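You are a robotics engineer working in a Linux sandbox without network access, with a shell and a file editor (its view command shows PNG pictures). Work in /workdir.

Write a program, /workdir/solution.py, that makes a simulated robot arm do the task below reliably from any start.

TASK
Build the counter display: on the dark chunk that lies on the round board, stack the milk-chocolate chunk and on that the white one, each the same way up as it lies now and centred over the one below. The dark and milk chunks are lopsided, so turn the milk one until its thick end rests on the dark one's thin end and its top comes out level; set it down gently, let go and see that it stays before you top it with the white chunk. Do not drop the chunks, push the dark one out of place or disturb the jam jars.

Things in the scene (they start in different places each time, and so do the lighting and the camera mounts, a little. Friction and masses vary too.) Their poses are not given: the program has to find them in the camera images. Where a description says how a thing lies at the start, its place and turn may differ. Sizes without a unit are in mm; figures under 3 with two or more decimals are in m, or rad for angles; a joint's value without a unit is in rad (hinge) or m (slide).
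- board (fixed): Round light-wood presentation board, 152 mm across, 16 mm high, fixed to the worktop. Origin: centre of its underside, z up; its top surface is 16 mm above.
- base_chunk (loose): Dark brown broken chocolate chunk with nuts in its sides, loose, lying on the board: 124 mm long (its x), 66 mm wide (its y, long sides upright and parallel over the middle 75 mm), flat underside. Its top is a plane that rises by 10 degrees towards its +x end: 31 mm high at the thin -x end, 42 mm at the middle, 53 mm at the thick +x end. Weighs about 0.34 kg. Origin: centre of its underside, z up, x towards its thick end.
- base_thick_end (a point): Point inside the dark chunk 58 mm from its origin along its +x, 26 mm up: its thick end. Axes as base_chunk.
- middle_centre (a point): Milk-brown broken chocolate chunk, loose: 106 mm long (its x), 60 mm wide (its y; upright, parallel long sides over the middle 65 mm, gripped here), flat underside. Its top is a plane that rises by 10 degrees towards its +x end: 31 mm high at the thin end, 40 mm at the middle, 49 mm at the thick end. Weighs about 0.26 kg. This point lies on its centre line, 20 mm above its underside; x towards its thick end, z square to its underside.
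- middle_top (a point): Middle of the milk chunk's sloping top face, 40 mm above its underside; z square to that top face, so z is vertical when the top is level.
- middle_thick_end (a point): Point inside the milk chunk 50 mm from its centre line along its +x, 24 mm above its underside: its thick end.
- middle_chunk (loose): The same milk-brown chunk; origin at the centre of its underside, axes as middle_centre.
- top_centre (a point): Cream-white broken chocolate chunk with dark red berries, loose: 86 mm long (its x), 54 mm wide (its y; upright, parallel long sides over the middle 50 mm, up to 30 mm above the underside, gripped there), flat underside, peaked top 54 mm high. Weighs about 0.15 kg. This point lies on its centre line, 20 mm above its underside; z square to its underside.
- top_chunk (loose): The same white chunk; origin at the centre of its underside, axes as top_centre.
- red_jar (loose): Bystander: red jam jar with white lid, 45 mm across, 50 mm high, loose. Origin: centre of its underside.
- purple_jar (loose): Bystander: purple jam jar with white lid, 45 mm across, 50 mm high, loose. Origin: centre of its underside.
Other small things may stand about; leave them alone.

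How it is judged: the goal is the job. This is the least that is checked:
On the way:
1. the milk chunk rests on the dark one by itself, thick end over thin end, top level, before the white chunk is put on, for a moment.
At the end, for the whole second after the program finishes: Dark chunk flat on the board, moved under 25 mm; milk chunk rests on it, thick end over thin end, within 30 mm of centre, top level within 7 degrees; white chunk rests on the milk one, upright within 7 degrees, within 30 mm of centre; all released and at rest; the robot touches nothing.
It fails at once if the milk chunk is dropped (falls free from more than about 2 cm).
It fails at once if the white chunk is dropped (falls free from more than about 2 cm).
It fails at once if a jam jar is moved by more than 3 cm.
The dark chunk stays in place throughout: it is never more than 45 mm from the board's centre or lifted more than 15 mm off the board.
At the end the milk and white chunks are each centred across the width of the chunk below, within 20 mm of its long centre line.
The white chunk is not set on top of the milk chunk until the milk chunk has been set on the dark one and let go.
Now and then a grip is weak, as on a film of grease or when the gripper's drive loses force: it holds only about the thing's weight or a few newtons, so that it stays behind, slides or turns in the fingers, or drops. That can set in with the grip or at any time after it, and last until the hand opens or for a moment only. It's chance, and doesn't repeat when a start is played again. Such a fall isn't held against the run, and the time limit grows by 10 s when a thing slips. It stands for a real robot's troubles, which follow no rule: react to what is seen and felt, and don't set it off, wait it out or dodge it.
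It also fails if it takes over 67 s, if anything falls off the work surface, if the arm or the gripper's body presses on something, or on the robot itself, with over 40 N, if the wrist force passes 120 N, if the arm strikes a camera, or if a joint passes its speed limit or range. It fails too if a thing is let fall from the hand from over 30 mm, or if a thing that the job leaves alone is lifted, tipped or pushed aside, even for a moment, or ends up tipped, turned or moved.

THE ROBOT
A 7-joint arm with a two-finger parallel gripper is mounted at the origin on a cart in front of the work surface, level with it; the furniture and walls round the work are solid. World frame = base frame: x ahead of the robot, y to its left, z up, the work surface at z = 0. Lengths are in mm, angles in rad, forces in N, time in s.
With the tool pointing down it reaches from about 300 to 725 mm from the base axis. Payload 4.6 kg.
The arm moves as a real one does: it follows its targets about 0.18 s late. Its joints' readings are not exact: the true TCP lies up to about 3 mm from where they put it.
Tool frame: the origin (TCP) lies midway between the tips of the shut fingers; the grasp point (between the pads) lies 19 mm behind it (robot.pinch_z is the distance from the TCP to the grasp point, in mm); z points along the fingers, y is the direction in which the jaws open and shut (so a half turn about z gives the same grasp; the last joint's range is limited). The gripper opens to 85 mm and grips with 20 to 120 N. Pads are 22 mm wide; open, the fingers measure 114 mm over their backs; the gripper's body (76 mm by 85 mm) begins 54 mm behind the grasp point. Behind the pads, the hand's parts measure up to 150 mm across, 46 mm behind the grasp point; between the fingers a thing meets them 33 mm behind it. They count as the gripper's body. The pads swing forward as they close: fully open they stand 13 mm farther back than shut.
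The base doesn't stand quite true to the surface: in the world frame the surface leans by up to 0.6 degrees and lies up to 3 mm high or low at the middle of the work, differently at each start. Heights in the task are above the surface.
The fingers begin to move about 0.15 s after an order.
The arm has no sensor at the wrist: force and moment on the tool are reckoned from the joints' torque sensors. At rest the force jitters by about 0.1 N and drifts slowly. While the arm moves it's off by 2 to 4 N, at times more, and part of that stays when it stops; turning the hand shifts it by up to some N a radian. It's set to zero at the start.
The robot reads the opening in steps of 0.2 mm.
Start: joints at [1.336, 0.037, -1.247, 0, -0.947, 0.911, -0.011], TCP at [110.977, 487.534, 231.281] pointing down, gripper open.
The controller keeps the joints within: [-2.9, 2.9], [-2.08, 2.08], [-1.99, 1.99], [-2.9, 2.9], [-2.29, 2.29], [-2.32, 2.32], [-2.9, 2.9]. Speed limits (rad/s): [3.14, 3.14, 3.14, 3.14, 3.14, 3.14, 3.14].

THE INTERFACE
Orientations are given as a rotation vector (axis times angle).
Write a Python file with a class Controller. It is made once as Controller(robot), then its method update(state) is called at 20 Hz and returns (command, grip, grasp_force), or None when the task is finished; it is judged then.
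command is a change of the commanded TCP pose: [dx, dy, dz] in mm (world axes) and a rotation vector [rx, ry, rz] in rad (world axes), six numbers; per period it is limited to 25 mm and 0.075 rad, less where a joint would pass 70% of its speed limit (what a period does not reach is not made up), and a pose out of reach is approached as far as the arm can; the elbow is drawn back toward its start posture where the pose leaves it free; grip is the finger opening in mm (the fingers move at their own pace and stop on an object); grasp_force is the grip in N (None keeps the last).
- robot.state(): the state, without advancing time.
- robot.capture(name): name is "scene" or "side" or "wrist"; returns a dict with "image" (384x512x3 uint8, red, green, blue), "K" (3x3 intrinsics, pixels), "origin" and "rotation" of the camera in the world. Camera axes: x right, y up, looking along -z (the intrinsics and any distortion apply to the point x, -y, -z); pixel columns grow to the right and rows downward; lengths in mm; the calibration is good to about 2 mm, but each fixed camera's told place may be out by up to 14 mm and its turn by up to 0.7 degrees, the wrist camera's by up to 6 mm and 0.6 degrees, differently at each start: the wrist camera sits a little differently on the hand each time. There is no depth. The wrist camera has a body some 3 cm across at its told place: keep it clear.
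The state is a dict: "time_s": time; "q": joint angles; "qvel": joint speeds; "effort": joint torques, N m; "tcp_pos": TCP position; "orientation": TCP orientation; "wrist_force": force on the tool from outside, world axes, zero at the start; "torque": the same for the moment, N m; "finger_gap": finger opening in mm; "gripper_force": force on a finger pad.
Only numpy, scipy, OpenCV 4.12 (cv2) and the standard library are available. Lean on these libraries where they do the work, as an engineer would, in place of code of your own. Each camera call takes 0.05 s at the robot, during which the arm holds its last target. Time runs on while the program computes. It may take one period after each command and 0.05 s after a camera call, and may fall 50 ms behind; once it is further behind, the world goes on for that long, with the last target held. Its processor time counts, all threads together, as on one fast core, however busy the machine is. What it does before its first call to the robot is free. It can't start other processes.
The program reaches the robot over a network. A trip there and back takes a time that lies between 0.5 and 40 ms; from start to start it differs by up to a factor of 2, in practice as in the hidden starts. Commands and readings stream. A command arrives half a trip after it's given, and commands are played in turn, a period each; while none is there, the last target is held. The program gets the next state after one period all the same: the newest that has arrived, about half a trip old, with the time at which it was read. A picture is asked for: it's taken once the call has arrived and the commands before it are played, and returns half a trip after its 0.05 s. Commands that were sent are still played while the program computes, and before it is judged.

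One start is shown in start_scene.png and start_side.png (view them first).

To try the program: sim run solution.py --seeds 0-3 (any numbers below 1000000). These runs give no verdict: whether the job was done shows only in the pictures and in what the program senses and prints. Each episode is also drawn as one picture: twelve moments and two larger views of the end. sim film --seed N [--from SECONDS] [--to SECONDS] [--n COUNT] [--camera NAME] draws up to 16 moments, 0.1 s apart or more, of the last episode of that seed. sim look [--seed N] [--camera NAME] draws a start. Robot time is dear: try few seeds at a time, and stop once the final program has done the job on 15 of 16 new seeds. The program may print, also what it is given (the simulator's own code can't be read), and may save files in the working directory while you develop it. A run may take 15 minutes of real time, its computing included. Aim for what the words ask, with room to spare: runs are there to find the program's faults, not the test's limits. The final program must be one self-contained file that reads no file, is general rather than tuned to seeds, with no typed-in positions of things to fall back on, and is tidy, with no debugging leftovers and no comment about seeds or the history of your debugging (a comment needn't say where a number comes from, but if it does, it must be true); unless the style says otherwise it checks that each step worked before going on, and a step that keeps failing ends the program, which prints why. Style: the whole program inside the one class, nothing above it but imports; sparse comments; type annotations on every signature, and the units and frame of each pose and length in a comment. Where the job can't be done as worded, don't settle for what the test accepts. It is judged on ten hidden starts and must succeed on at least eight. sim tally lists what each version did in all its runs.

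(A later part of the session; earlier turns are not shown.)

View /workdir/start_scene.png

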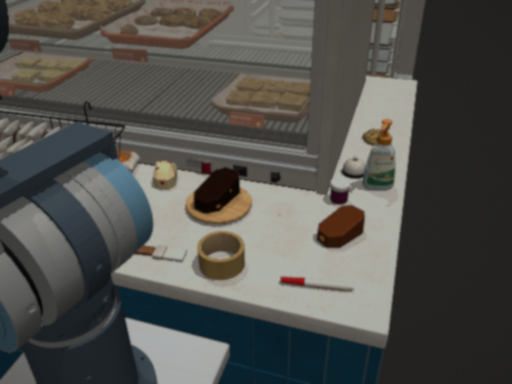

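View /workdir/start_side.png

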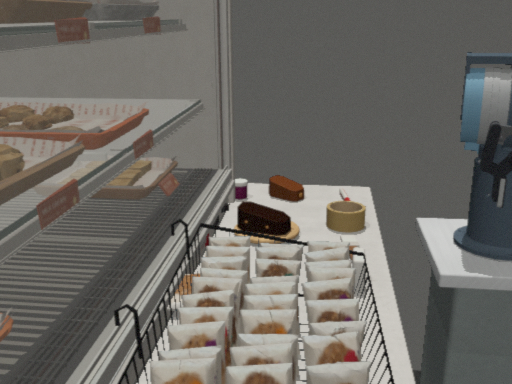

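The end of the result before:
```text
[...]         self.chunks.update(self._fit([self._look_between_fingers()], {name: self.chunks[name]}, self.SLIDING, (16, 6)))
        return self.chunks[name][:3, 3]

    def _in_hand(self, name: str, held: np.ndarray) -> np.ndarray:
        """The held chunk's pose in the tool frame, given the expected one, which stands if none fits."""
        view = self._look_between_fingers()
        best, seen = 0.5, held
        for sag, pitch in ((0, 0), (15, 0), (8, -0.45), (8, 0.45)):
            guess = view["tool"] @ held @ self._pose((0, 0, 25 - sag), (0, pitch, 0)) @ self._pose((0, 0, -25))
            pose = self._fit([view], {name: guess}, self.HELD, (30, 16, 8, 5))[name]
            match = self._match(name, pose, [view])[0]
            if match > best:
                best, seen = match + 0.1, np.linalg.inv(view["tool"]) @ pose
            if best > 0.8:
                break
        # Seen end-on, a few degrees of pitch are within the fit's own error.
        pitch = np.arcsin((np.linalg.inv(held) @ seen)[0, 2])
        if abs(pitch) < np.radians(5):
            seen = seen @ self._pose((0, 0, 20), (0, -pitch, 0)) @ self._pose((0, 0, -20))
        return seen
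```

```bash
cd /workdir && cat -n solution.py | sed -n 1,450p
```

```bash
cd /workdir && cat -n solution.py | sed -n 451,900p; cat mk.py
```

```text
     1	from typing import Any, Callable, Generator, Optional
     2	
     3	import cv2
     4	import numpy as np
     5	from scipy.interpolate import PchipInterpolator
     6	from scipy.optimize import least_squares
     7	from scipy.spatial.transform import Rotation
     8	
     9	
    10	class Controller:
    11	    """Stacks the milk chunk on the dark one, and the white chunk on the milk one.
    12	
    13	    Lengths are in mm, angles in rad, forces in N. A "pose" is a 4x4 transform, in the
    14	    world frame unless stated. A "stance" is a TCP pose [x, y, z, yaw, tilt, roll] in the
    15	    world frame: with no tilt or roll the fingers point down and the camera lies towards
    16	    yaw; tilt turns the hand about the jaw axis, roll about the tool's x axis.
    17	    """
    18	
    19	    Steps = Generator[np.ndarray, None, Any]
    20	    PERIOD = 0.05  # s
    21	
    22	    # Chunk outlines (x, y), mm, each in its own frame.
    23	    OUTLINE = {
    24	        "dark": [(60.5, -19.4), (58.8, 17.1), (38.9, 33), (-41.6, 33),
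    25	                 (-57.9, 21.9), (-60.5, -13.2), (-36.9, -33), (45.9, -33)],
    26	        "milk": [(52.1, -17.2), (50.3, 15.8), (33.7, 30), (-35.8, 30),
    27	                 (-49.6, 19.5), (-52.1, -12.1), (-31.4, -30), (39.9, -30)],
    28	        "white": [(37.2, -14.8), (41.7, 11.6), (23.1, 27), (-22.9, 27),
    29	                  (-37, 18), (-41.7, -7.2), (-22.4, -27), (24.3, -27)],
    30	    }
    31	    WHITE_ROOF = [(10, -0.5, 55), (-15, 0, 48), (0, 7, 45), (0, -9, 47)]  # mm, chunk frame
    32	    BERRIES = np.array([(-13, 12, 46), (14, -14, 47), (-7, -9.5, 52), (41.5, -3, 23), (-41.5, 0, 17.5)])  # likewise
    33	    WIDTH = {"dark": 66.0, "milk": 60.0, "white": 54.0}  # mm
    34	    HEIGHT = {"dark": 42.0, "milk": 40.0, "white": 54.0}  # mm, at the middle
    35	    SUPPORT = {"milk": "dark", "white": "milk"}
    36	    SLOPE = np.radians(10)
    37	    BOARD_RADIUS, BOARD_HEIGHT = 76.0, 16.0  # mm
    38	    JAR_RADIUS, JAR_HEIGHT = 22.5, 50.0  # mm
    39	
    40	    # The fixed furniture that bounds the workspace, mm, world frame.
    41	    WALL_Y = -407.0
    42	    CASE_X, CASE_END_Y, CASE_SILL_Z = 615.0, -240.0, 22.0
    43	    BASKET_Y, BASKET_Z = 268.0, 125.0
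    44	    COUNTER_X = 330.0
    45	
    46	    # Arm: joint axes, and offsets (mm) to each joint and the TCP in the previous link's frame.
    47	    AXES = np.array([(0, 0, 1), (0, 1, 0), (0, -1, 0), (0, 0, 1), (0, -1, 0), (0, 1, 0), (0, 0, 1)], float)
    48	    LINKS = np.array([(0, 0, 295.2), (0, 0, 0), (0, 0, 277.3), (0, 12.9, 0),
    49	                      (0, -7.2, 395.8), (0, 0, 139.3), (0, 0, 0), (0, 0, 367.8)])
    50	    # Joint limits, rad; the elbow's is widened, as the arm's spare joint makes up for it.
    51	    LIMITS = np.array([2.9, 2.08, 2.2, 2.9, 2.29, 2.32, 2.9])
    52	    # Wrist motor housings: joint index, reach to the arm's right (mm), radius (mm).
    53	    HOUSINGS = ((4, 160.0, 52.0), (5, 157.0, 45.0))
    54	
    55	    SURVEY = ((460, 170, 210, 1.3, 0, 0), (480, -130, 200, 0.8, 0, 0),
    56	              (420, -190, 200, -0.3, 0.3, 0), (450, 60, 200, -0.95, 0.15, 0))  # stances
    57	
    58	    # How far a fit expects a chunk to be from its guess: x, y, z (mm), turns (rad), chunk frame.
    59	    FLAT = np.array([30, 30, 2.5, 0.004, 0.004, 0.5])
    60	    FREE = np.array([30, 30, 20, 0.2, 0.2, 0.5])
    61	    SLIDING = np.array([20, 3, 0.3, 0.002, 0.002, 0.03])
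    62	    HELD = np.array([15, 5, 15, 0.15, 0.2, 0.02])
    63	    MOUNT = np.array([3.5, 3.5, 3.5, 0.006, 0.006, 0.006])  # the same for the wrist camera
    64	
    65	    CARRY_FORCE, PLACE_FORCE = 60.0, 20.0
    66	    GRIP_HEIGHT = 25.0  # mm, grasp point above a chunk's underside
    67	    APPROACH = 65.0  # mm, along the fingers
    68	    MAX_TRIES = 4
    69	
    70	    def __init__(self, robot: Any) -> None:
    71	        cv2.setNumThreads(1)
    72	        self.shapes = {name: self._shape(name) for name in self.OUTLINE}
    73	        self.robot = robot
    74	        self.state = robot.state()
    75	        self.rest_q = np.array(self.state["q"])
    76	        self.stance = self._stance_of(self._tcp())
    77	        self.opening, self.force = 85.0, self.CARRY_FORCE
    78	        self.camera_on_hand = np.linalg.inv(self._tcp()) @ self._told_pose(robot.capture("wrist"))
    79	        self.mount = np.eye(4)  # true wrist camera pose in the frame of its told pose
    80	        self.chunks: dict[str, np.ndarray] = {}  # poses
    81	        self.jars: list[np.ndarray] = []  # (x, y), mm, world frame
    82	        self.job = self._job()
    83	
    84	    def update(self, state: dict) -> Optional[tuple[np.ndarray, float, float]]:
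    85	        self.state = state
    86	        try:
    87	            return next(self.job), self.opening, self.force
    88	        except StopIteration:
    89	            print("Done: the stack stands.")
    90	        except RuntimeError as error:
    91	            print(f"Stopped: {error}")
    92	        return None
    93	
    94	    # ---------------------------------------------------------------- the job
    95	
    96	    def _job(self) -> Steps:
    97	        yield from self._survey()
    98	        tries = {"milk": 0, "white": 0}
    99	        while (name := self._next_chunk()) is not None:
   100	            if tries[name] == self.MAX_TRIES:
   101	                raise RuntimeError(f"the {name} chunk is not in place after {self.MAX_TRIES} tries")
   102	            tries[name] += 1
   103	            if not ((yield from self._transfer(name)) and (yield from self._inspect(name))):
   104	                yield from self._survey(missing=name)
   105	
   106	    def _next_chunk(self) -> Optional[str]:
   107	        """The chunk to move next, or None when the stack is complete."""
   108	        white = (np.linalg.inv(self.chunks["milk"]) @ self.chunks["white"])[:3, 3]
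   109	        topped = np.hypot(white[0], white[1]) < 50 and white[2] > 25
   110	        if self._is_seated("milk", 22 if topped else 13):
   111	            return None if self._is_seated("white", 15) else "white"
   112	        if topped:
   113	            raise RuntimeError("the milk chunk has shifted under the white one")
   114	        return "milk"
   115	
   116	    def _is_seated(self, name: str, slack: float) -> bool:
   117	        """Whether a chunk lies level on its support, within slack (mm) of its seat lengthwise."""
   118	        error = np.linalg.inv(self._seat(name)) @ self.chunks[name]
   119	        top = self._top(name) if name == "milk" else self.chunks[name]
   120	        return bool(np.all(np.abs(error[:3, 3]) < (slack, 12, 8)) and top[2, 2] > np.cos(np.radians(5)))
   121	
   122	    def _survey(self, missing: Optional[str] = None) -> Steps:
   123	        """Looks over the counter for all chunks, or a missing one, and again from close by if unclear."""
   124	        def locate() -> None:
   125	            if missing is None:
   126	                self._locate_at_start(views)
   127	            else:
   128	                self._locate_again(missing, views)
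   129	
   130	        sought = list(self.OUTLINE) if missing is None else [missing]
   131	        views = yield from self._tour(self.SURVEY if self.stance[3] > 0 else self.SURVEY[::-1])
   132	        locate()
   133	        unclear = [name for name in sought if not self._is_clear(name, views)]
   134	        for name in unclear:
   135	            views += yield from self._tour(self._viewpoints(self.chunks[name][:3, 3]))
   136	        if unclear:
   137	            locate()
   138	        for name in sought:
   139	            if self._match(name, self.chunks[name], views)[0] < 0.62 or self.chunks[name][2, 2] < 0.8:
   140	                raise RuntimeError(f"cannot find the {name} chunk lying upright")
   141	        self.jars = self._find_jars(views)
   142	
   143	    def _transfer(self, name: str) -> Steps:
   144	        """One try at putting a chunk on its support. Ends with the hand clear; False if the chunk fell."""
   145	        pick, goal, held = self._plan(name)
   146	        self.opening = opening = self._opening(name, pick[5])
   147	        yield from self._travel(self._backed_off(pick), self._skyline() + 20)
   148	        yield from self._settle()
   149	        known = True
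   150	        if (yield from self._move(pick, speed=130, abort=self._bump_guard())):
   151	            yield from self._settle()
   152	            if (yield from self._grip(name, self.CARRY_FORCE)):
   153	                known = yield from self._carry(name, goal, held)
   154	        self.opening = opening
   155	        yield from self._wait_for_fingers()
   156	        yield from self._move(self._backed_off(self.stance), speed=160)
   157	        self.opening = 85.0
   158	        return known
   159	
   160	    def _grip(self, name: str, force: float) -> Steps:
   161	        self.opening, self.force = 0.0, force
   162	        yield from self._wait_for_fingers()
   163	        return -3 < self.state["finger_gap"] - self.WIDTH[name] < 9
   164	
   165	    def _is_lost(self, name: str) -> bool:
   166	        return self.state["finger_gap"] < self.WIDTH[name] - 6
   167	
   168	    def _is_weak(self) -> bool:
   169	        return self.state["gripper_force"] < 0.5 * self.force
   170	
   171	    def _carry(self, name: str, goal: np.ndarray, held: np.ndarray) -> Steps:
   172	        """Takes the gripped chunk (pose held, tool frame) to the pose goal, or puts it back if the
   173	        grip is bad. Returns False if the chunk fell."""
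   174	        origin, bumped = self.stance, self._bump_guard()
   175	
   176	        def turn_back() -> bool:
   177	            near = np.linalg.norm(self.stance[:2] - origin[:2]) < 20
   178	            return self._is_lost(name) or bumped() or (near and self._is_weak())
   179	
   180	        yield from self._move(self._raised(origin, 14), speed=80, abort=self._is_weak)
   181	        yield from self._settle()
   182	        seen = self._in_hand(name, held)
   183	        if not (self._is_weak() or self._has_slipped(seen, held)):
   184	            hover = self._raised(self._stance_of(goal @ np.linalg.inv(seen)), 22)
   185	            overhang = self.stance[2] - self._lowest(name, self._matrix(self.stance) @ seen)
   186	            if (yield from self._travel(hover, self._skyline(name) + overhang + 22, turn_back)):
   187	                yield from self._settle()
   188	                if not self._is_lost(name):
   189	                    seen = self._in_hand(name, seen)
   190	                    place = self._stance_of(goal @ np.linalg.inv(seen))
   191	                    risk = self._risk(name, place[None], set(self.chunks))[0]
   192	                    if np.abs(place[4:]).max() < 0.75 and np.isfinite(risk):
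   193	                        return (yield from self._place(name, goal, seen))
   194	        print(f"The grip on the {name} chunk is not sound.")
   195	        return (yield from self._put_back(name, origin, seen))
   196	
   197	    def _has_slipped(self, seen: np.ndarray, held: np.ndarray) -> bool:
   198	        change = np.linalg.inv(held) @ seen
   199	        return bool(abs(change[2, 3]) > 7 or abs(change[0, 2]) > np.sin(np.radians(7)))
   200	
   201	    def _put_back(self, name: str, origin: np.ndarray, held: np.ndarray) -> Steps:
   202	        """Sets the chunk down where the stance origin picked it; False if it has fallen."""
   203	        if not self._is_lost(name) and np.linalg.norm(self.stance[:2] - origin[:2]) > 4:
   204	            yield from self._travel(self._raised(origin, 45), self.stance[2] + 10, lambda: self._is_lost(name))
   205	        yield from self._settle()
   206	        if self._is_lost(name):
   207	            return self.stance[2] - origin[2] < 20
   208	        pose = self._tcp() @ self._in_hand(name, held)
   209	        height = self._lowest(name, pose) - self._lowest(name, self.chunks[name])
   210	        if height > 8:
   211	            yield from self._move(self._raised(self.stance, 6 - height), speed=120, abort=self._bump_guard())
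   212	        yield from self._set_down(np.clip(height, 0, 6) + 3)
   213	        return not self._is_lost(name)
   214	
   215	    def _place(self, name: str, goal: np.ndarray, held: np.ndarray) -> Steps:
   216	        """Sets the chunk down and lets go, catching it whenever it starts to slide. False if it fell."""
   217	        for attempt in range(self.MAX_TRIES):
   218	            # The white chunk slides only together with the milk one, so it is released where it is.
   219	            if attempt == 0 or name == "milk":
   220	                place = self._stance_of(goal @ np.linalg.inv(held))
   221	                yield from self._move(self._raised(place, 5), speed=70, abort=self._bump_guard())
   222	                self.force = self.PLACE_FORCE
   223	                yield from self._set_down(14)
   224	            if self._is_lost(name):
   225	                print(f"The {name} chunk slipped out of the hand.")
   226	                return False
   227	            self.chunks[name] = self._tcp() @ held
   228	            if (yield from self._let_go(name, 4.0 + attempt)):
   229	                return True
   230	            print(f"The {name} chunk began to slide; catching it.")
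   231	            yield from self._grip(name, self.PLACE_FORCE)
   232	            held = self._in_hand(name, np.linalg.inv(self._tcp()) @ self.chunks[name])
   233	            if name == "milk":
   234	                yield from self._move(self._raised(self.stance, 4), speed=40)
   235	        raise RuntimeError(f"the {name} chunk slides every time it is let go")
   236	
   237	    def _set_down(self, depth: float) -> Steps:
   238	        """Creeps down by at most depth (mm) until the load is felt to rest on something."""
   239	        forces = [self.state["wrist_force"][2]]
   240	        for creep in [0.0] * 3 + [0.35] * int(depth / 0.35):
   241	            yield self._step(self._raised(self.stance, -creep))
   242	            forces.append(self.state["wrist_force"][2])
   243	            if forces[-1] - min(forces[-10:]) > 3.5:
   244	                break
   245	        yield self._step(self._raised(self.stance, self.state["tcp_pos"][2] - self.stance[2]))
   246	
   247	    def _let_go(self, name: str, leeway: float) -> Steps:
   248	        """Eases the pads off while watching the chunk; False if it slides more than leeway (mm).
   249	
   250	        Friction barely holds on the dark chunk's slope, and the least rocking sets the milk chunk
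   251	        creeping. So the last newtons are let off very slowly, with the hand sinking to keep it seated.
   252	        """
   253	        start = self._track(name)
   254	        self.opening = self.state["finger_gap"] + 0.1
   255	        for step in range(50):
   256	            if self.state["gripper_force"] < 1.5:
   257	                break
   258	            self.opening += 0.04 if self.state["gripper_force"] > 11 else max(0.015, 0.002 * (step - 15))
   259	            yield self._step(self._raised(self.stance, -0.04))
   260	        slides, untouched = [], 0
   261	        for step in range(30):
   262	            self.opening += 0.02 + 0.008 * step
   263	            yield from self._hold(1)
   264	            slides.append((self._track(name) - start) @ self.chunks["dark"][:3, 0])
   265	            untouched = untouched + 1 if self.state["gripper_force"] < 0.15 else 0
   266	            if abs(slides[-1]) > leeway and np.ptp(slides[-2:]) > 0.6:
   267	                return False
   268	            if untouched >= 5 and np.ptp(slides[-4:]) < 1.0:
   269	                break
   270	        return True
   271	
   272	    def _inspect(self, name: str) -> Steps:
   273	        """Measures the chunk just let go, once it is at rest; False if it is not where expected."""
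   274	        hand = self._matrix(self.stance)
   275	        stances = self._clear_of_walls(np.array([self.stance + np.r_[hand[:3, :3] @ (-20, side, -45), 0, 0, 0]
   276	                                                 for side in (-45, 45)]))
   277	        for _ in range(self.MAX_TRIES):
   278	            views = yield from self._tour(stances)
   279	            yield from self._hold(5)
   280	            before, after = (self._fit([view], {name: self.chunks[name]}, self.FLAT)[name]
   281	                             for view in (views[-1], self._look()))
   282	            self.chunks[name] = self._refit(name, after, views)
   283	            if self._match(name, self.chunks[name], views)[0] < 0.5:
   284	                return False
   285	            if np.linalg.norm((after - before)[:2, 3]) < 1.5:
   286	                break
   287	        else:
   288	            raise RuntimeError(f"the {name} chunk does not come to rest")
   289	        if name == "white" and self._is_seated("white", 45):
   290	            self.chunks.update(self._fit(views, {"milk": self.chunks["milk"]}, self.SLIDING))
   291	        return True
   292	
   293	    # ---------------------------------------------------------------- geometry
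   294	
   295	    @staticmethod
   296	    def _pose(position: Any = (0, 0, 0), turn: Any = (0, 0, 0)) -> np.ndarray:
   297	        """Pose from a position (mm) and a rotation vector (rad)."""
   298	        pose = np.eye(4)
   299	        pose[:3, :3] = cv2.Rodrigues(np.array(turn, float))[0]
   300	        pose[:3, 3] = position
   301	        return pose
   302	
   303	    @staticmethod
   304	    def _apply(pose: np.ndarray, points: np.ndarray) -> np.ndarray:
   305	        return points @ np.swapaxes(pose[..., :3, :3], -1, -2) + pose[..., None, :3, 3]
   306	
   307	    @staticmethod
   308	    def _matrix(stance: np.ndarray) -> np.ndarray:
   309	        """Pose(s) of stance(s)."""
   310	        pose = np.tile(np.eye(4), stance.shape[:-1] + (1, 1))
   311	        pose[..., :3, :3] = Rotation.from_euler("ZYX", stance[..., 3:] * (1, -1, 1) + (0, 0, np.pi)).as_matrix()
   312	        pose[..., :3, 3] = stance[..., :3]
   313	        return pose
   314	
   315	    @staticmethod
   316	    def _stance_of(pose: np.ndarray) -> np.ndarray:
   317	        """Stance(s) of pose(s), with the yaw wound so that the last joint is within half a turn."""
   318	        angles = Rotation.from_matrix(pose[..., :3, :3] * (1, -1, -1)).as_euler("ZYX") * (1, -1, 1)
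   319	        bearing = np.arctan2(pose[..., 1, 3], pose[..., 0, 3])
   320	        angles[..., 0] = bearing + (angles[..., 0] - bearing + np.pi) % (2 * np.pi) - np.pi
   321	        return np.concatenate([pose[..., :3, 3], angles], axis=-1)
   322	
   323	    @staticmethod
   324	    def _raised(stance: np.ndarray, height: float) -> np.ndarray:
   325	        return stance + (0, 0, height, 0, 0, 0)
   326	
   327	    def _backed_off(self, stance: np.ndarray) -> np.ndarray:
   328	        return stance - np.r_[self._matrix(stance)[:3, 2] * self.APPROACH, 0, 0, 0]
   329	
   330	    def _tcp(self) -> np.ndarray:
   331	        return self._pose(self.state["tcp_pos"], self.state["orientation"])
   332	
   333	    def _shape(self, name: str) -> np.ndarray:
   334	        """Corners of a chunk, mm, in its own frame."""
   335	        outline = np.array(self.OUTLINE[name])
   336	        base = np.c_[outline, np.zeros(8)]
   337	        if name == "white":
   338	            return np.r_[base, base + (0, 0, 30), self.WHITE_ROOF]
   339	        top = self.HEIGHT[name] + outline[:, 0] * np.tan(self.SLOPE)
   340	        return np.r_[base, np.c_[outline, top - 2.5], np.c_[outline - np.sign(outline) * (1.2, 1.8), top]]
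   341	
   342	    def _top(self, name: str) -> np.ndarray:
   343	        """Pose of the middle of a chunk's sloping top face."""
   344	        return self.chunks[name] @ self._pose((0, 0, self.HEIGHT[name]), (0, -self.SLOPE, 0))
   345	
   346	    def _seat(self, name: str) -> np.ndarray:
   347	        """Pose a chunk should end in: weight over the middle of its support, ends swapped."""
   348	        uphill = 6.0 if name == "milk" else 0.0
   349	        return self._top(self.SUPPORT[name]) @ self._pose((uphill, 0, 0), (0, 0, np.pi))
   350	
   351	    def _lowest(self, name: str, pose: np.ndarray) -> float:
   352	        return self._apply(pose, self.shapes[name])[:, 2].min()
   353	
   354	    def _skyline(self, without: Optional[str] = None) -> float:
   355	        """Height (mm, world frame) that the hand has to clear on the counter."""
   356	        tops = [self._apply(pose, self.shapes[name])[:, 2].max()
   357	                for name, pose in self.chunks.items() if name != without]
   358	        by_basket = any(pose[1, 3] > self.BASKET_Y - 85 for pose in self.chunks.values())
   359	        return max(tops + [self.BASKET_Z - 10 if by_basket else self.JAR_HEIGHT])
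   360	
   361	    # ---------------------------------------------------------------- planning
   362	
   363	    def _arm(self, stances: np.ndarray) -> tuple[np.ndarray, np.ndarray]:
   364	        """Joint angles, and rim points of the wrist housings (mm, world frame), for N stances."""
   365	        goals, count = self._matrix(stances), len(stances)
   366	        q = np.tile(self.rest_q, (count, 1))
   367	        q[:, 0] = np.arctan2(stances[:, 1], stances[:, 0])
   368	        q[:, 6] = q[:, 0] - stances[:, 3]
   369	        cross = np.cross(np.eye(3), self.AXES[:, None])
   370	        for _ in range(8):
   371	            turn, point = np.tile(np.eye(3), (count, 1, 1)), np.zeros((count, 3))
   372	            frames = []
   373	            for link, skew, angle in zip(self.LINKS, cross, q.T[..., None, None]):
   374	                point = point + turn @ link
   375	                turn = turn @ (np.eye(3) + np.sin(angle) * skew + (1 - np.cos(angle)) * (skew @ skew))
   376	                frames.append((point, turn))
   377	            point = point + turn @ self.LINKS[7]
   378	            jacobian = np.stack([np.c_[np.cross(frame @ axis, point - origin), frame @ axis]
   379	                                 for (origin, frame), axis in zip(frames, self.AXES)], axis=2)
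   380	            twist = Rotation.from_matrix(goals[:, :3, :3] @ np.swapaxes(turn * (-1, -1, 1), 1, 2)).as_rotvec()
   381	            relax = 0.7 * (self.rest_q - q)[..., None]
   382	            error = np.c_[goals[:, :3, 3] - point, twist][..., None] - jacobian @ relax
   383	            across = np.swapaxes(jacobian, 1, 2)
   384	            step = (relax + across @ np.linalg.solve(jacobian @ across + 1e-6 * np.eye(6), error))[..., 0]
   385	            q += step / np.maximum(1, np.abs(step).max(axis=1, keepdims=True) / 0.8)
   386	        ring = np.linspace(0, 2 * np.pi, 12, endpoint=False)
   387	        rims = [frames[joint][0][:, None]
   388	                + np.c_[radius * np.cos(ring), np.full(12, -reach), radius * np.sin(ring)]
   389	                @ np.swapaxes(frames[joint][1], 1, 2) for joint, reach, radius in self.HOUSINGS]
   390	        return q, np.concatenate(rims, axis=1)
   391	
   392	    def _hand_points(self, opening: float) -> np.ndarray:
   393	        """Corners of the fingers, the gripper's body and the camera, mm, tool frame."""
   394	        half, knuckle = opening / 2, 75 - 0.13 * (85 - opening)
   395	        sections = [(11, half + 10, -8), (12, half + 14, -25), (13, half + 17, -42), (15, knuckle - 8, -53),
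   396	                    (15, knuckle, -64), (15, knuckle, -90), (38, 43, -73), (38, 43, -150)]
   397	        hand = [(x * i, y * j, z) for x, y, z in sections for i in (-1, 1) for j in (-1, 1)]
   398	        return np.r_[hand, self.camera_on_hand[:3, 3] + 22 * np.r_[np.eye(3), -np.eye(3)]]
   399	
   400	    def _clearances(self, stances: np.ndarray, opening: float) -> tuple[np.ndarray, ...]:
   401	        """For N stances: room to the wall and the display case (mm) and to the joint limits (rad)."""
   402	        q, rims = self._arm(stances)
   403	        points = np.concatenate([self._apply(self._matrix(stances), self._hand_points(opening)), rims], axis=1)
   404	        return (points[..., 1].min(axis=1) - self.WALL_Y, self.CASE_X - points[..., 0].max(axis=1),
   405	                (self.LIMITS - np.abs(q)).min(axis=1))
   406	
   407	    def _room_to_things(self, stances: np.ndarray, opening: float, without: set[str]) -> np.ndarray:
   408	        """For N stances: room (mm) between the hand and the basket, board, jars and other chunks."""
   409	        cylinders = [(*jar, self.JAR_RADIUS, self.JAR_HEIGHT) for jar in self.jars]
   410	        cylinders.append((*self.chunks["dark"][:2, 3], self.BOARD_RADIUS + 8, self.BOARD_HEIGHT))
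   411	        for name in set(self.chunks) - without:
   412	            reach = self.shapes[name][:, 0].max() - self.WIDTH[name] / 2 + 3
   413	            spine = np.array([(x, 0, self.HEIGHT[name] + 5) for x in (-reach, 0, reach)])
   414	            cylinders += [(x, y, self.WIDTH[name] / 2 + 2, z) for x, y, z in self._apply(self.chunks[name], spine)]
   415	        x, y, z = np.moveaxis(self._apply(self._matrix(stances), self._hand_points(opening)), -1, 0)
   416	        room = [np.maximum(np.hypot(x - cx, y - cy) - radius, z - top) for cx, cy, radius, top in cylinders]
   417	        room.append(np.maximum(self.BASKET_Y - y, z - self.BASKET_Z))
   418	        return np.min(room, axis=(0, 2))
   419	
   420	    def _opening(self, name: str, roll: float) -> float:
   421	        return min(85.0, self.WIDTH[name] + 18 + 40 * abs(roll))
   422	
   423	    def _risk(self, name: str, stances: np.ndarray, without: set[str]) -> np.ndarray:
   424	        """Cost of N stances; infinite where the arm would hit the wall or a joint limit."""
   425	        opening = self._opening(name, 0.05)
   426	        wall, case, joints = self._clearances(stances, opening)
   427	        retreat = -self.APPROACH * self._matrix(stances)[:, :3, 2]
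   428	        wall, case = wall + np.minimum(retreat[:, 1], 0), case - np.maximum(retreat[:, 0], 0)
   429	        things = np.minimum(self._room_to_things(stances, opening, without),
   430	                            self._room_to_things(stances + np.pad(retreat / 2, ((0, 0), (0, 3))), opening, without))
   431	        shortfall = [(24 - wall) / 4, (8 - case) / 14, (7 - things) / 2.5, (0.2 - joints) / 0.05]
   432	        cost = np.square(np.maximum(shortfall, 0)).sum(axis=0)
   433	        return np.where((wall > 6) & (case > -55) & (things > -8) & (joints > 0.07), cost, np.inf)
   434	
   435	    def _plan(self, name: str) -> tuple[np.ndarray, np.ndarray, np.ndarray]:
   436	        """Returns the pick stance, the chunk's goal pose and its pose in the tool frame when held.
   437	
   438	        Tilt about the jaw axis keeps the pads flat on the chunk's sides. Roll does not, and is
   439	        used only where the wrist would otherwise meet the wall.
   440	        """
   441	        centre = 4 if name == "milk" else 0  # mm along the chunk, near its centre of mass
   442	        options = np.array([(shift, 0, self.GRIP_HEIGHT + 6 * abs(tilt) + 8 * abs(roll), flip, tilt, roll)
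   443	                            for shift in (centre - 8, centre, centre + 8) for flip in (0, np.pi)
   444	                            for tilt in np.radians(np.arange(-24, 25, 6)) for roll in np.radians(np.arange(-18, 19, 3))])
   445	        grasps = self._matrix(options) @ self._pose((0, 0, self.robot.pinch_z))  # TCP poses, chunk frame
   446	        stack = {name, self.SUPPORT[name], "dark"}
   447	        on_stack = np.linalg.norm((self.chunks[name] - self._seat(name))[:3, 3]) < 35
   448	        picks = self._stance_of(self.chunks[name] @ grasps)
   449	        pick_cost = (self._risk(name, picks, stack if on_stack else {name}) + 0.2 * np.abs(picks[:, 3] - self.stance[3])
   450	                     + np.square((options[:, [0, 4, 5]] - (centre, 0, 0)) / (5, 0.3, 0.09)).sum(axis=1)
```

```text
   451	                     + 12 * np.abs(options[:, 5]))
   452	        shortlist = np.argsort(pick_cost)[:220]
   453	        grasps, picks, pick_cost = grasps[shortlist], picks[shortlist], pick_cost[shortlist]
   454	        plans = []
   455	        for spin in (0, np.pi) if name == "white" else (0,):
   456	            for lean in np.radians([0, -3, 3, -6, 6]):
   457	                goal = self._seat(name) @ self._pose(turn=(0, 0, spin)) @ self._pose((0, 0, 30 * abs(lean)), (lean, 0, 0))
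   458	                places = self._stance_of(goal @ grasps)
   459	                cost = (pick_cost + self._risk(name, places, stack) + 0.3 * np.abs(places[:, 3] - picks[:, 3])
   460	                        + np.square(lean / 0.025))
   461	                best = cost.argmin()
   462	                plans.append((cost[best], picks[best], goal, np.linalg.inv(grasps[best])))
   463	        cost, *plan = min(plans, key=lambda entry: entry[0])
   464	        if not np.isfinite(cost):
   465	            raise RuntimeError(f"no safe way to grip and place the {name} chunk")
   466	        return tuple(plan)
   467	
   468	    def _viewpoints(self, point: np.ndarray) -> np.ndarray:
   469	        """Two stances from which the wrist camera sees a point (mm, world frame) from either side."""
   470	        stances = np.array([(np.clip(point[0] - 85, 390, 480), point[1] + side * 75, max(point[2] + 130, 170),
   471	                             side * 0.25, 0.3, 0) for side in (-1, 1)])
   472	        return self._clear_of_walls(stances[np.argsort(np.abs(stances[:, 3] - self.stance[3]))])
   473	
   474	    def _clear_of_walls(self, stances: np.ndarray) -> np.ndarray:
   475	        """Stances moved, as far as needed, off the wall, the display case and the last joint's limit."""
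   476	        bearings = np.arctan2(stances[:, 1], stances[:, 0])
   477	        stances[:, 3] = stances[:, 3].clip(bearings - 2.5, bearings + 2.5)
   478	        wall, case, _ = self._clearances(stances, 85)
   479	        return stances + (min(0, case.min() - 5), 1.2 * max(0, 30 - wall.min()), 0, 0, 0, 0)
   480	
   481	    # ---------------------------------------------------------------- motion
   482	
   483	    def _step(self, stance: np.ndarray) -> np.ndarray:
   484	        """The command that takes the commanded pose to a stance."""
   485	        old, new = self._matrix(self.stance), self._matrix(stance)
   486	        self.stance = stance
   487	        return np.r_[new[:3, 3] - old[:3, 3], Rotation.from_matrix(new[:3, :3] @ old[:3, :3].T).as_rotvec()]
   488	
   489	    def _hold(self, periods: int) -> Steps:
   490	        for _ in range(periods):
   491	            yield np.zeros(6)
   492	
   493	    def _move(self, goal: np.ndarray, speed: float = 380.0, abort: Optional[Callable[[], bool]] = None,
   494	              detour: bool = False) -> Steps:
   495	        """Eases to a stance at a peak speed (mm/s); returns False if abort stopped it on the way."""
   496	        knots = np.linspace(0, 1, 13)
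   497	        path = self.stance + knots[:, None] * (goal - self.stance)
   498	        if detour:
   499	            wall, case, _ = self._clearances(path, 85)
   500	            for room, margin, axis, push in ((wall, 30, 1, 1.2), (case, 10, 0, -1.0)):
   501	                wanted = np.interp(knots, (0, 1), np.minimum(room[[0, -1]], margin))
   502	                path[:, axis] += push * np.maximum(wanted - room, 0)
   503	        legs = np.diff(path, axis=0)
   504	        times = np.maximum(np.linalg.norm(legs[:, :3], axis=1) / speed, np.linalg.norm(legs[:, 3:], axis=1) / 1.35)
   505	        times = np.r_[0, np.cumsum(times + 1e-6)]
   506	        curve = PchipInterpolator(times, path)
   507	        cruise = max(2, int(np.ceil(times[-1] / self.PERIOD)))
   508	        pace = np.convolve(np.ones(cruise), np.hanning(9))[1:-1]
   509	        for time in np.cumsum(pace) / pace.sum() * times[-1]:
   510	            yield self._step(curve(time))
   511	            if abort is not None and abort():
   512	                yield from self._halt()
   513	                return False
   514	        return True
   515	
   516	    def _halt(self) -> Steps:
   517	        """Takes back the part of the commanded motion that the arm has not yet made."""
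   518	        here = self._stance_of(self._tcp())
   519	        for stance in np.linspace(self.stance, here, 6)[1:]:
   520	            yield self._step(stance)
   521	
   522	    def _travel(self, goal: np.ndarray, height: float, abort: Optional[Callable[[], bool]] = None) -> Steps:
   523	        """Goes to a stance, crossing the counter with the TCP at least height (mm, world frame) up."""
   524	        start, end = (self._raised(stance, max(0, height - stance[2])) for stance in (self.stance, goal))
   525	        for leg, crossing in ((start, False), (end, True), (goal, False)):
   526	            if np.abs(leg - self.stance).max() > 1e-3:
   527	                if not (yield from self._move(leg, 380 if crossing else 220, abort, detour=crossing)):
   528	                    return False
   529	        return True
   530	
   531	    def _settle(self) -> Steps:
   532	        """Waits for the arm to rest, and makes up any motion that the arm's limits cut short."""
   533	        goal = self.stance
   534	        for _ in range(3):
   535	            yield from self._hold(3)
   536	            for _ in range(12):
   537	                if np.abs(self.state["qvel"]).max() < 0.025:
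   538	                    break
   539	                yield from self._hold(1)
   540	            error = np.linalg.inv(self._matrix(goal)) @ self._tcp()
   541	            if np.linalg.norm(error[:3, 3]) < 3 and Rotation.from_matrix(error[:3, :3]).magnitude() < 0.02:
   542	                return
   543	            self.stance = self._stance_of(self._tcp())
   544	            yield from self._move(goal, speed=100)
   545	        raise RuntimeError("the arm does not reach its target")
   546	
   547	    def _bump_guard(self) -> Callable[[], bool]:
   548	        """A test, to be called every period, for a sudden change of the force on the hand."""
   549	        forces = []
   550	
   551	        def bumped() -> bool:
   552	            forces.append(self.state["wrist_force"])
   553	            return bool(np.linalg.norm(forces[-1] - forces[-4:][0]) > 14)
   554	        return bumped
   555	
   556	    def _wait_for_fingers(self) -> Steps:
   557	        gaps = []
   558	        while len(gaps) < 7 or (np.ptp(gaps[-3:]) > 0.3 and len(gaps) < 40):
   559	            yield from self._hold(1)
   560	            gaps.append(self.state["finger_gap"])
   561	
   562	    def _tour(self, stances: Any) -> Steps:
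   563	        views = []
   564	        for stance in np.array(stances, float):
   565	            yield from self._travel(stance, self._skyline() + 25)
   566	            yield from self._settle()
   567	            views.append(self._look())
   568	        return views
   569	
   570	    # ---------------------------------------------------------------- vision
   571	
   572	    def _told_pose(self, shot: dict) -> np.ndarray:
   573	        """Camera pose with x right, y down and z along the view."""
   574	        return self._pose(shot["origin"], shot["rotation"]) * (1, -1, -1, 1)
   575	
   576	    def _project(self, view: dict, points: np.ndarray) -> np.ndarray:
   577	        """Pixels of points (mm, world frame)."""
   578	        rays = self._apply(np.linalg.inv(view["pose"] @ self.mount), points) @ view["K"].T
   579	        return (rays[..., :2] / np.maximum(rays[..., 2:], 10)).astype(np.float32)
   580	
   581	    def _silhouette(self, view: dict, points: np.ndarray, grow: int = 0) -> np.ndarray:
   582	        hull = cv2.convexHull(self._project(view, points)).round().astype(np.int32)
   583	        mask = cv2.fillConvexPoly(np.zeros(view["image"].shape[:2], np.uint8), hull, 1)
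   584	        return cv2.polylines(mask, [hull], True, 1, 2 * grow + 1) > 0
   585	
   586	    @staticmethod
   587	    def _sample(image: np.ndarray, pixels: np.ndarray) -> np.ndarray:
   588	        return cv2.remap(image.astype(np.float32, copy=False), pixels, None, cv2.INTER_LINEAR)
   589	
   590	    @staticmethod
   591	    def _blobs(mask: np.ndarray, least_area: int) -> np.ndarray:
   592	        _, _, stats, centres = cv2.connectedComponentsWithStats(mask.astype(np.uint8))
   593	        return centres[1:][stats[1:, cv2.CC_STAT_AREA] >= least_area]
   594	
   595	    def _look(self) -> dict:
   596	        """A wrist picture, with the hand masked out and its pixels sorted by colour."""
   597	        shot = self.robot.capture("wrist")
   598	        image = cv2.GaussianBlur(shot["image"].astype(np.float32), (0, 0), 0.8)
   599	        view = {"image": image, "K": shot["K"], "pose": self._told_pose(shot), "close": False}
   600	        view["tool"] = view["pose"] @ np.linalg.inv(self.camera_on_hand)
   601	        half = self.state["finger_gap"] / 2
   602	        finger = np.array([(x, y, z) for x in (-13, 13) for y, z in
   603	                           ((half, -4), (half + 9, -4), (half, -75), (half + 22, -40), (half + 45, -75))])
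   604	        view["free"] = np.ones(image.shape[:2], bool)
   605	        view["free"][-40:] = False
   606	        for side in (1, -1):
   607	            view["free"] &= ~self._silhouette(view, self._apply(view["tool"], finger * (1, side, 1)), 9)
   608	
   609	        view.update(self._colours(image, view["free"]))
   610	        on_white = cv2.morphologyEx(view["cream"].astype(np.uint8), cv2.MORPH_OPEN, np.ones((5, 5)))
   611	        view["spots"] = self._blobs(view["berry"] & view["free"] & (cv2.dilate(on_white, np.ones((13, 13))) > 0), 6)
   612	        return view
   613	
   614	    @staticmethod
   615	    def _colours(image: np.ndarray, free: np.ndarray) -> dict[str, np.ndarray]:
   616	        """Colour masks, from log ratios against the counter, which cancels shadow and tinted light."""
   617	        pixels = image[::4, ::4][free[::4, ::4]] + 1
   618	        pixels = pixels[pixels[:, 2] > 0.75 * pixels[:, 0]]
   619	        counter = np.median(pixels[pixels[:, 2] >= np.percentile(pixels[:, 2], 65)], axis=0)
   620	        # The lit counter may be over-exposed, so shaded grey things have a say in the tint.
   621	        ratios = pixels / counter
   622	        shaded = ratios[(ratios[:, 1] > 0.4) & (ratios[:, 1] < 0.9)]
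   623	        if len(shaded) > 200:
   624	            counter *= np.median(shaded / shaded[:, 1:2], axis=0) ** 0.6
   625	        level, green, blue = cv2.split(np.log(image / counter + 0.03))
   626	        red, yellow = level - green, green - blue
   627	        cocoa = (red > 0.13) & (red < 0.95) & (yellow > -0.03) & ((red > np.minimum(yellow + 0.03, 0.48)) | (level < -1.25))
   628	        brown = cocoa | (level < -2.1)
   629	        warmth = red + yellow + 0.45 * level
   630	        cream = (yellow - 0.5 * red > 0.1) & ~brown
   631	        return {"brown": brown, "cocoa": cocoa & (level > -2.4), "warmth": warmth,
   632	                "dark": brown & (warmth < 0.15), "milk": brown & (warmth > 0.1),
   633	                "cream": cream, "white": cream & (yellow < 0.38) & (red + yellow < 0.56),
   634	                "wood": cream & (yellow > 0.29),
   635	                "berry": (red > 0.3) & (yellow < 0.25) & (level > -1.3) & (red > 2.5 * yellow),
   636	                "jam": (red > 0.14) & (yellow < 0.01) & (level > -2.2)}
   637	
   638	    def _in_sight(self, view: dict, points: np.ndarray) -> np.ndarray:
   639	        """Which points (mm, world frame) the display case does not hide."""
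   640	        eye = view["pose"][:3, 3]
   641	        share = (self.CASE_X - 5 - eye[0]) / np.maximum(points[..., :1] - eye[0], 1e-6)
   642	        crossing = eye + np.minimum(share, 1) * (points - eye)
   643	        return (share[..., 0] > 1) | (crossing[..., 2] < self.CASE_SILL_Z) | (crossing[..., 1] < self.CASE_END_Y)
   644	
   645	    def _masks(self, name: str, pose: np.ndarray, view: dict) -> np.ndarray:
   646	        """Three layers: the chunk's colour (0.5: cannot tell), where its top shows, where its foot does."""
   647	        colour = {"white": view["cream"] | view["berry"], "milk": view["cocoa"], "dark": view["brown"]}[name] * 1.0
   648	        if name == "white":
   649	            colour[self._silhouette(view, self._board_rim()) & view["cream"]] = 0.5
   650	        upper = foot = view["free"]
   651	        eye = view["pose"][:3, 3]
   652	        for other, other_pose in self.chunks.items():
   653	            if other == name:
   654	                continue
   655	            outline = self._silhouette(view, self._apply(other_pose, self.shapes[other]), 3)
   656	            if np.linalg.norm(other_pose[:3, 3] - eye) < np.linalg.norm(pose[:3, 3] - eye) - 10:
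   657	                upper, foot = upper & ~outline, foot & ~outline
   658	            elif name == "white":
   659	                colour[self._silhouette(view, self._apply(other_pose, self.shapes[other])) & view["cream"]] = 1
   660	            elif other != "white":
   661	                # From afar, the shaded sides of the two brown chunks look alike.
   662	                milkiness = np.clip(0.5 + (view["warmth"][outline] - 0.08) / 0.3, 0, 1)
   663	                colour[outline] *= milkiness if name == "milk" else 1 - milkiness
   664	                foot = foot if view["close"] else foot & ~outline
   665	        return np.dstack([colour, upper, foot]).astype(np.float32)
   666	
   667	    def _board_rim(self) -> np.ndarray:
   668	        """Points (mm, world frame) round the board, which lies about centred under the dark chunk."""
   669	        angles = np.linspace(0, 2 * np.pi, 16)
   670	        return self.chunks["dark"][:3, 3] + (self.BOARD_RADIUS + 15) * np.c_[np.cos(angles), np.sin(angles), 0 * angles]
   671	
   672	    def _edges(self, name: str, pose: np.ndarray, view: dict, masks: np.ndarray,
   673	               reach: int) -> tuple[np.ndarray, ...]:
   674	        """Seeks the chunk's edge within reach (pixels) of points along its predicted silhouette.
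   675	
   676	        Returns the visible points (mm, chunk frame), their outward normals and predicted pixels,
   677	        and the distance to the edge along each normal (pixels; nan where there is none).
   678	        """
   679	        shape = self.shapes[name]
   680	        corners = self._project(view, self._apply(pose, shape)).clip(-999, 999)
   681	        first = cv2.convexHull(corners, returnPoints=False)[:, 0]
   682	        second = np.roll(first, -1)
   683	        sides = corners[second] - corners[first]
   684	        lengths = np.linalg.norm(sides, axis=1) + 1e-6
   685	        ends = np.cumsum(lengths)
   686	        along = np.linspace(0, ends[-1], 60, endpoint=False)
   687	        side = np.searchsorted(ends, along, side="right")
   688	        share = (1 - (ends[side] - along) / lengths[side])[:, None]
< truncated lines 239-262 >
...tuple[int, ...] = (14, 8, 4), calibrate: bool = False) -> dict[str, np.ndarray]:
   713	        """Chunk poses whose silhouettes best fit the views; with calibrate, the camera mount too."""
   714	        masks = {name: [self._masks(name, pose, view) for view in views] for name, pose in guesses.items()}
   715	        spreads = np.concatenate([spread] * len(guesses) + [self.MOUNT] * calibrate)
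   716	
   717	        def unpack(x: np.ndarray) -> tuple[dict[str, np.ndarray], np.ndarray]:
   718	            moves = [self._pose(move[:3], move[3:]) for move in (x * spreads).reshape(-1, 6)]
   719	            return ({name: guess @ move for (name, guess), move in zip(guesses.items(), moves)},
   720	                    moves[-1] if calibrate else self.mount)
   721	
   722	        def residuals(x: np.ndarray) -> np.ndarray:
   723	            poses, mount = unpack(x)
   724	            lens = views[0]["K"] @ np.linalg.inv(mount)[:3]
   725	            errors = [x]
   726	            for name, to_camera, points, normals, targets in matches:
   727	                projection = lens @ to_camera @ poses[name]
   728	                rays = points @ projection[:, :3].T + projection[:, 3]
   729	                errors.append(0.7 * np.arcsinh((rays[:, :2] / rays[:, 2:] * normals).sum(axis=1) - targets))
   730	            return np.concatenate(errors)
   731	
   732	        x, poses = np.zeros(len(spreads)), guesses
   733	        for reach in reaches:
   734	            matches = []
   735	            for name, pose in poses.items():
   736	                for view, mask in zip(views, masks[name]):
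   737	                    points, normals, pixels, distance = self._edges(name, pose, view, mask, reach)
   738	                    good = np.isfinite(distance)
   739	                    if good.sum() > 3:
   740	                        targets = (pixels * normals).sum(axis=1) + distance
   741	                        matches.append((name, np.linalg.inv(view["pose"]), points[good], normals[good], targets[good]))
   742	            x = least_squares(residuals, x, ftol=3e-3, max_nfev=8).x
   743	            poses, self.mount = unpack(x)
   744	        return poses
   745	
   746	    def _locate_at_start(self, views: list[dict]) -> None:
   747	        """Finds the chunks lying flat, and calibrates the wrist camera's mount on them.
   748	
   749	        Thick ends are told reliably only once the mount is calibrated, hence the two rounds.
   750	        """
   751	        self.chunks = {}
   752	        for names in (("dark", "milk"), ("dark", "milk", "white")):
   753	            for name in names:
   754	                plane = self._pose((0, 0, self.BOARD_HEIGHT if name == "dark" else 0))
   755	                self.chunks[name] = self._search(name, views, plane, self.FLAT, calibrate=not self.chunks)
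   756	            self.chunks = self._fit(views, self.chunks, self.FLAT, (8, 5, 4), calibrate=True)
   757	
   758	    def _locate_again(self, missing: str, views: list[dict]) -> None:
   759	        """Finds a chunk that has gone astray, and any other that it has knocked."""
   760	        self._find(missing, views)
   761	        for name in self.OUTLINE:
   762	            match, count = self._match(name, self.chunks[name], views)
   763	            if name == missing or count < 40 or match > 0.7:
   764	                continue
   765	            if name == "dark":
   766	                self.chunks.update(self._fit(views, {name: self.chunks[name]}, self.FLAT))
   767	            else:
   768	                self._find(name, views)
   769	
   770	    def _find(self, name: str, views: list[dict]) -> None:
   771	        """Seeks a loose chunk near its last pose, on its seat, on its support and on the counter."""
   772	        poses = [self._refit(name, guess, views) for guess in (self.chunks[name], self._seat(name))]
   773	        if max(self._match(name, pose, views)[0] for pose in poses) < 0.75:
   774	            poses += [self._refit(name, self._search(name, views, plane, self.FREE), views)
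   775	                      for plane in (np.eye(4), self._top(self.SUPPORT[name]))]
   776	        self.chunks[name] = max(poses, key=lambda pose: self._match(name, pose, views)[0])
   777	
   778	    def _refit(self, name: str, guess: np.ndarray, views: list[dict]) -> np.ndarray:
   779	        """Fits a chunk near a guess, preferring that it lies flat on its support or on the counter."""
   780	        poses = [self._fit(views, {name: guess}, self.FREE)[name]]
   781	        scores = [self._match(name, poses[0], views)[0] - 0.1]
   782	        for plane in (self._top(self.SUPPORT[name]), np.eye(4)):
   783	            for local in np.linalg.inv(plane) @ np.array([guess, poses[0]]):
   784	                if abs(local[2, 3]) < 9 and local[2, 2] > np.cos(np.radians(9)):
   785	                    flat = plane @ self._pose(local[:3, 3] * (1, 1, 0), (0, 0, np.arctan2(local[1, 0], local[0, 0])))
   786	                    poses.append(self._fit(views, {name: flat}, self.FLAT, (8, 4))[name])
   787	                    scores.append(self._match(name, poses[-1], views)[0])
   788	        return poses[np.argmax(scores)]
   789	
   790	    def _match(self, name: str, pose: np.ndarray, views: list[dict]) -> tuple[float, int]:
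   791	        """How well the visible silhouette lies on edges (0 to 1), and how many of its points show."""
   792	        distance = np.concatenate([self._edges(name, pose, view, self._masks(name, pose, view), 5)[3]
   793	                                   for view in views])
   794	        return np.nansum(np.exp(-np.square(distance / 2))) / max(len(distance), 30), len(distance)
   795	
   796	    def _is_clear(self, name: str, views: list[dict]) -> bool:
   797	        match, count = self._match(name, self.chunks[name], views)
   798	        return match > 0.72 and count > 55
   799	
   800	    def _top_view(self, views: list[dict], key: str, grid: np.ndarray) -> np.ndarray:
   801	        """Share of the views in which each grid point (mm, world frame) has a colour."""
   802	        votes, count = 0.025, 0.1
   803	        for view in views:
   804	            pixels = self._project(view, grid)
   805	            visible = self._sample(view["free"], pixels) * self._in_sight(view, grid)
   806	            votes, count = votes + visible * self._sample(view[key], pixels), count + visible
   807	        return (votes / count).astype(np.float32)
   808	
   809	    def _search(self, name: str, views: list[dict], plane: np.ndarray, spread: np.ndarray,
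   810	                calibrate: bool = False) -> np.ndarray:
   811	        """The likeliest pose of a chunk lying on the xy plane of the pose plane."""
   812	        cell = 4.0  # mm
   813	        on_chunk = plane[2, 3] > self.BOARD_HEIGHT
   814	        bounds = ((-100, 100),) * 2 if on_chunk else ((self.COUNTER_X, self.CASE_X + 70), (self.WALL_Y, self.BASKET_Y + 20))
   815	        x, y = np.meshgrid(*(np.arange(low, high, cell) for low, high in bounds))
   816	        grid = self._apply(plane, np.dstack([x, y, np.full_like(x, 25)]))
   817	        inside = around = self._top_view(views, name, grid)
   818	        if name != "white" and not on_chunk:
   819	            around = self._top_view(views, "brown", grid)
   820	            inside = (inside + around) / 2
   821	            around += self._top_view(views, "wood", grid) * (-1 if name == "dark" else 0.2)
   822	        elif not on_chunk:
   823	            inside = 0.7 * inside + 0.3 * self._top_view(views, "cream", grid)
   824	        yaws = np.arange(12) * np.pi / 12
   825	        scores = []
   826	        for yaw in yaws:
   827	            outline = self._apply(self._pose(turn=(0, 0, yaw)), self.shapes[name][:8])[:, :2]
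   828	            body = cv2.fillConvexPoly(np.zeros((45, 45), np.uint8), (outline / cell + 22).round().astype(np.int32), 1)
   829	            ring = cv2.dilate(body, np.ones((9, 9))) - body
   830	            scores.append(cv2.filter2D(inside, -1, body / body.sum()) - cv2.filter2D(around, -1, ring / ring.sum()))
   831	        turn, row, column = np.unravel_index(np.argmax(scores), np.shape(scores))
   832	
   833	        # The white chunk's outline is nearly round, so it needs more starting turns, and its berries.
   834	        results = []
   835	        for yaw in yaws[turn] + np.linspace(0, 2 * np.pi, 10 if name == "white" else 2, endpoint=False):
   836	            guess = plane @ self._pose((x[row, column], y[row, column], 0), (0, 0, yaw))
   837	            pose = self._fit(views, {name: guess}, spread, (18, 10, 5), calibrate)[name]
   838	            score = self._match(name, pose, views)[0] + (self._berry_match(pose, views) / 2 if name == "white" else 0)
   839	            results.append((score, pose, self.mount))
   840	        _, pose, self.mount = max(results, key=lambda result: result[0])
   841	        return pose
   842	
   843	    def _berry_match(self, pose: np.ndarray, views: list[dict]) -> float:
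   844	        """How well the berries seen on the white chunk agree with a pose (0 to 1)."""
   845	        misses = [np.linalg.norm(self._project(view, self._apply(pose, self.BERRIES)) - spot, axis=1).min()
   846	                  for view in views for spot in view["spots"]]
   847	        misses = np.array([miss for miss in misses if miss < 70])
   848	        return np.exp(-np.square(misses / 5)).sum() / (len(misses) + 1)
   849	
   850	    def _find_jars(self, views: list[dict]) -> list[np.ndarray]:
   851	        """Jar centres (x, y; mm, world frame), one for each sighting of jam below a lid."""
   852	        jars = []
   853	        for view in views:
   854	            jam = view["jam"] & view["free"]
   855	            for name, pose in self.chunks.items():
   856	                jam &= ~self._silhouette(view, self._apply(pose, self.shapes[name]), 4)
   857	            jam = cv2.morphologyEx(jam.astype(np.uint8), cv2.MORPH_OPEN, np.ones((3, 3)))
   858	            camera = view["pose"] @ self.mount
   859	            for centre in self._blobs(jam, 50):
   860	                ray = camera[:3, :3] @ np.linalg.solve(view["K"], (*centre, 1))
   861	                near_side = camera[:2, 3] + ray[:2] * (20 - camera[2, 3]) / ray[2]
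   862	                jars.append(near_side + 0.7 * self.JAR_RADIUS * ray[:2] / np.linalg.norm(ray[:2]))
   863	        return jars
   864	
   865	    def _look_between_fingers(self) -> dict:
   866	        """A wrist picture of a chunk in the hand, which only the gripper's body can hide."""
   867	        view = self._look()
   868	        view["free"][:-62], view["free"][-62:], view["close"] = True, False, True
   869	        return view
   870	
   871	    def _track(self, name: str) -> np.ndarray:
   872	        """Follows a resting chunk between the fingers; returns its position (mm, world frame)."""
   873	        self.chunks.update(self._fit([self._look_between_fingers()], {name: self.chunks[name]}, self.SLIDING, (16, 6)))
   874	        return self.chunks[name][:3, 3]
   875	
   876	    def _in_hand(self, name: str, held: np.ndarray) -> np.ndarray:
   877	        """The held chunk's pose in the tool frame, given the expected one, which stands if none fits."""
   878	        view = self._look_between_fingers()
   879	        best, seen = 0.5, held
   880	        for sag, pitch in ((0, 0), (15, 0), (8, -0.45), (8, 0.45)):
   881	            guess = view["tool"] @ held @ self._pose((0, 0, 25 - sag), (0, pitch, 0)) @ self._pose((0, 0, -25))
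   882	            pose = self._fit([view], {name: guess}, self.HELD, (30, 16, 8, 5))[name]
   883	            match = self._match(name, pose, [view])[0]
   884	            if match > best:
   885	                best, seen = match + 0.1, np.linalg.inv(view["tool"]) @ pose
   886	            if best > 0.8:
   887	                break
   888	        # Seen end-on, a few degrees of pitch are within the fit's own error.
   889	        pitch = np.arcsin((np.linalg.inv(held) @ seen)[0, 2])
   890	        if abs(pitch) < np.radians(5):
   891	            seen = seen @ self._pose((0, 0, 20), (0, -pitch, 0)) @ self._pose((0, 0, -20))
   892	        return seen
# builds dbg.py: the solution plus logging
src=open('solution.py').read().replace('class Controller:','class Base:')
open('dbg.py','w').write(src+'''

import pickle,os
def desc(p): return np.r_[p[:3,3],Rotation.from_matrix(p[:3,:3]).as_euler('ZYX',degrees=True)].round(1).tolist()
class Rec:
    def __init__(s,r): s.r=r; s.pinch_z=r.pinch_z; s.shots=[]; s.c=None
    def state(s): return s.r.state()
    def capture(s,n):
        c=s.r.capture(n)
        if s.c: s.shots.append((s.c.state,c,dict(s.c.chunks),s.c.mount))
        return c
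class Controller(Base):
    def __init__(s,robot):
        r=Rec(robot); super().__init__(r); r.c=s; s.log=[]; s.ev=[]
    def say(s,*a): print('%.1f'%s.state['time_s'],*a)
    def update(s,st):
        try: o=super().update(st)
        except Exception:
            import traceback; traceback.print_exc(); o=None
        s.log.append((st,s.stance,s.opening))
        if o is None:
            pickle.dump((s.robot.shots,s.log,s.ev),open('/workdir/d/r_%03d.pkl'%len(os.listdir('/workdir/d')),'wb')); print('saved',len(os.listdir('/workdir/d'))-1)
        return o
    def rep(s,v): s.say('located',len(v),[(k,desc(p)[:4 if p[2,2]>.9995 else 6],round(float(s._match(k,p,v)[0]),2),s._match(k,p,v)[1]) for k,p in s.chunks.items()])
    def _locate_at_start(s,v): super()._locate_at_start(v); s.rep(v)
    def _locate_again(s,m,v): super()._locate_again(m,v); s.rep(v)
    def _plan(s,n):
        p,g,h=super()._plan(n); S=np.array([p,s._stance_of(g@np.linalg.inv(h))])
        s.say('plan',n,np.c_[S[:,:3],np.degrees(S[:,3:])].round().astype(int).tolist(),np.round(s._clearances(S,78),1).tolist(),s._room_to_things(S[:1],78,{n}).round()); return p,g,h
    def _in_hand(s,n,h,*a):
        r=super()._in_hand(n,h,*a); s.ev.append((len(s.robot.shots)-1,n,h,r)); s.say('inhand',None if r is None else desc(np.linalg.inv(h)@r),'gap %.1f f %.0f m %.2f'%(s.state['finger_gap'],s.state['gripper_force'],s.last[0])); return r
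    def _set_down(s,d):
        z=s.stance[2]; r=yield from super()._set_down(d); s.say('down %.1f'%(z-s.stance[2])); return r
    def _halt(s):
        s.say('HALT',s.state['finger_gap'],s.state['wrist_force']); yield from super()._halt()
    def _match(s,n,p,v):
        r=super()._match(n,p,v); s.last=r; return r
    def _inspect(s,n):
        r=yield from super()._inspect(n); s.say('INSPECT',n,r,np.round(s.last,2),[desc(np.linalg.inv(s._seat(k))@s.chunks[k]) for k in ('milk','white')[:1+(n=='white')]]); return r
    def _track(s,n):
        r=super()._track(n); s.tr.append((r@s.chunks['dark'][:3,0],s.state['gripper_force'])); return r
    def _let_go(s,n,l):
        s.tr=[]; r=yield from super()._let_go(n,l); t=np.array(s.tr); s.say('letgo',r,' '.join('%.1f/%.1f'%(t[0,0]-a,b) for a,b in t[1:])); return r
''')
```

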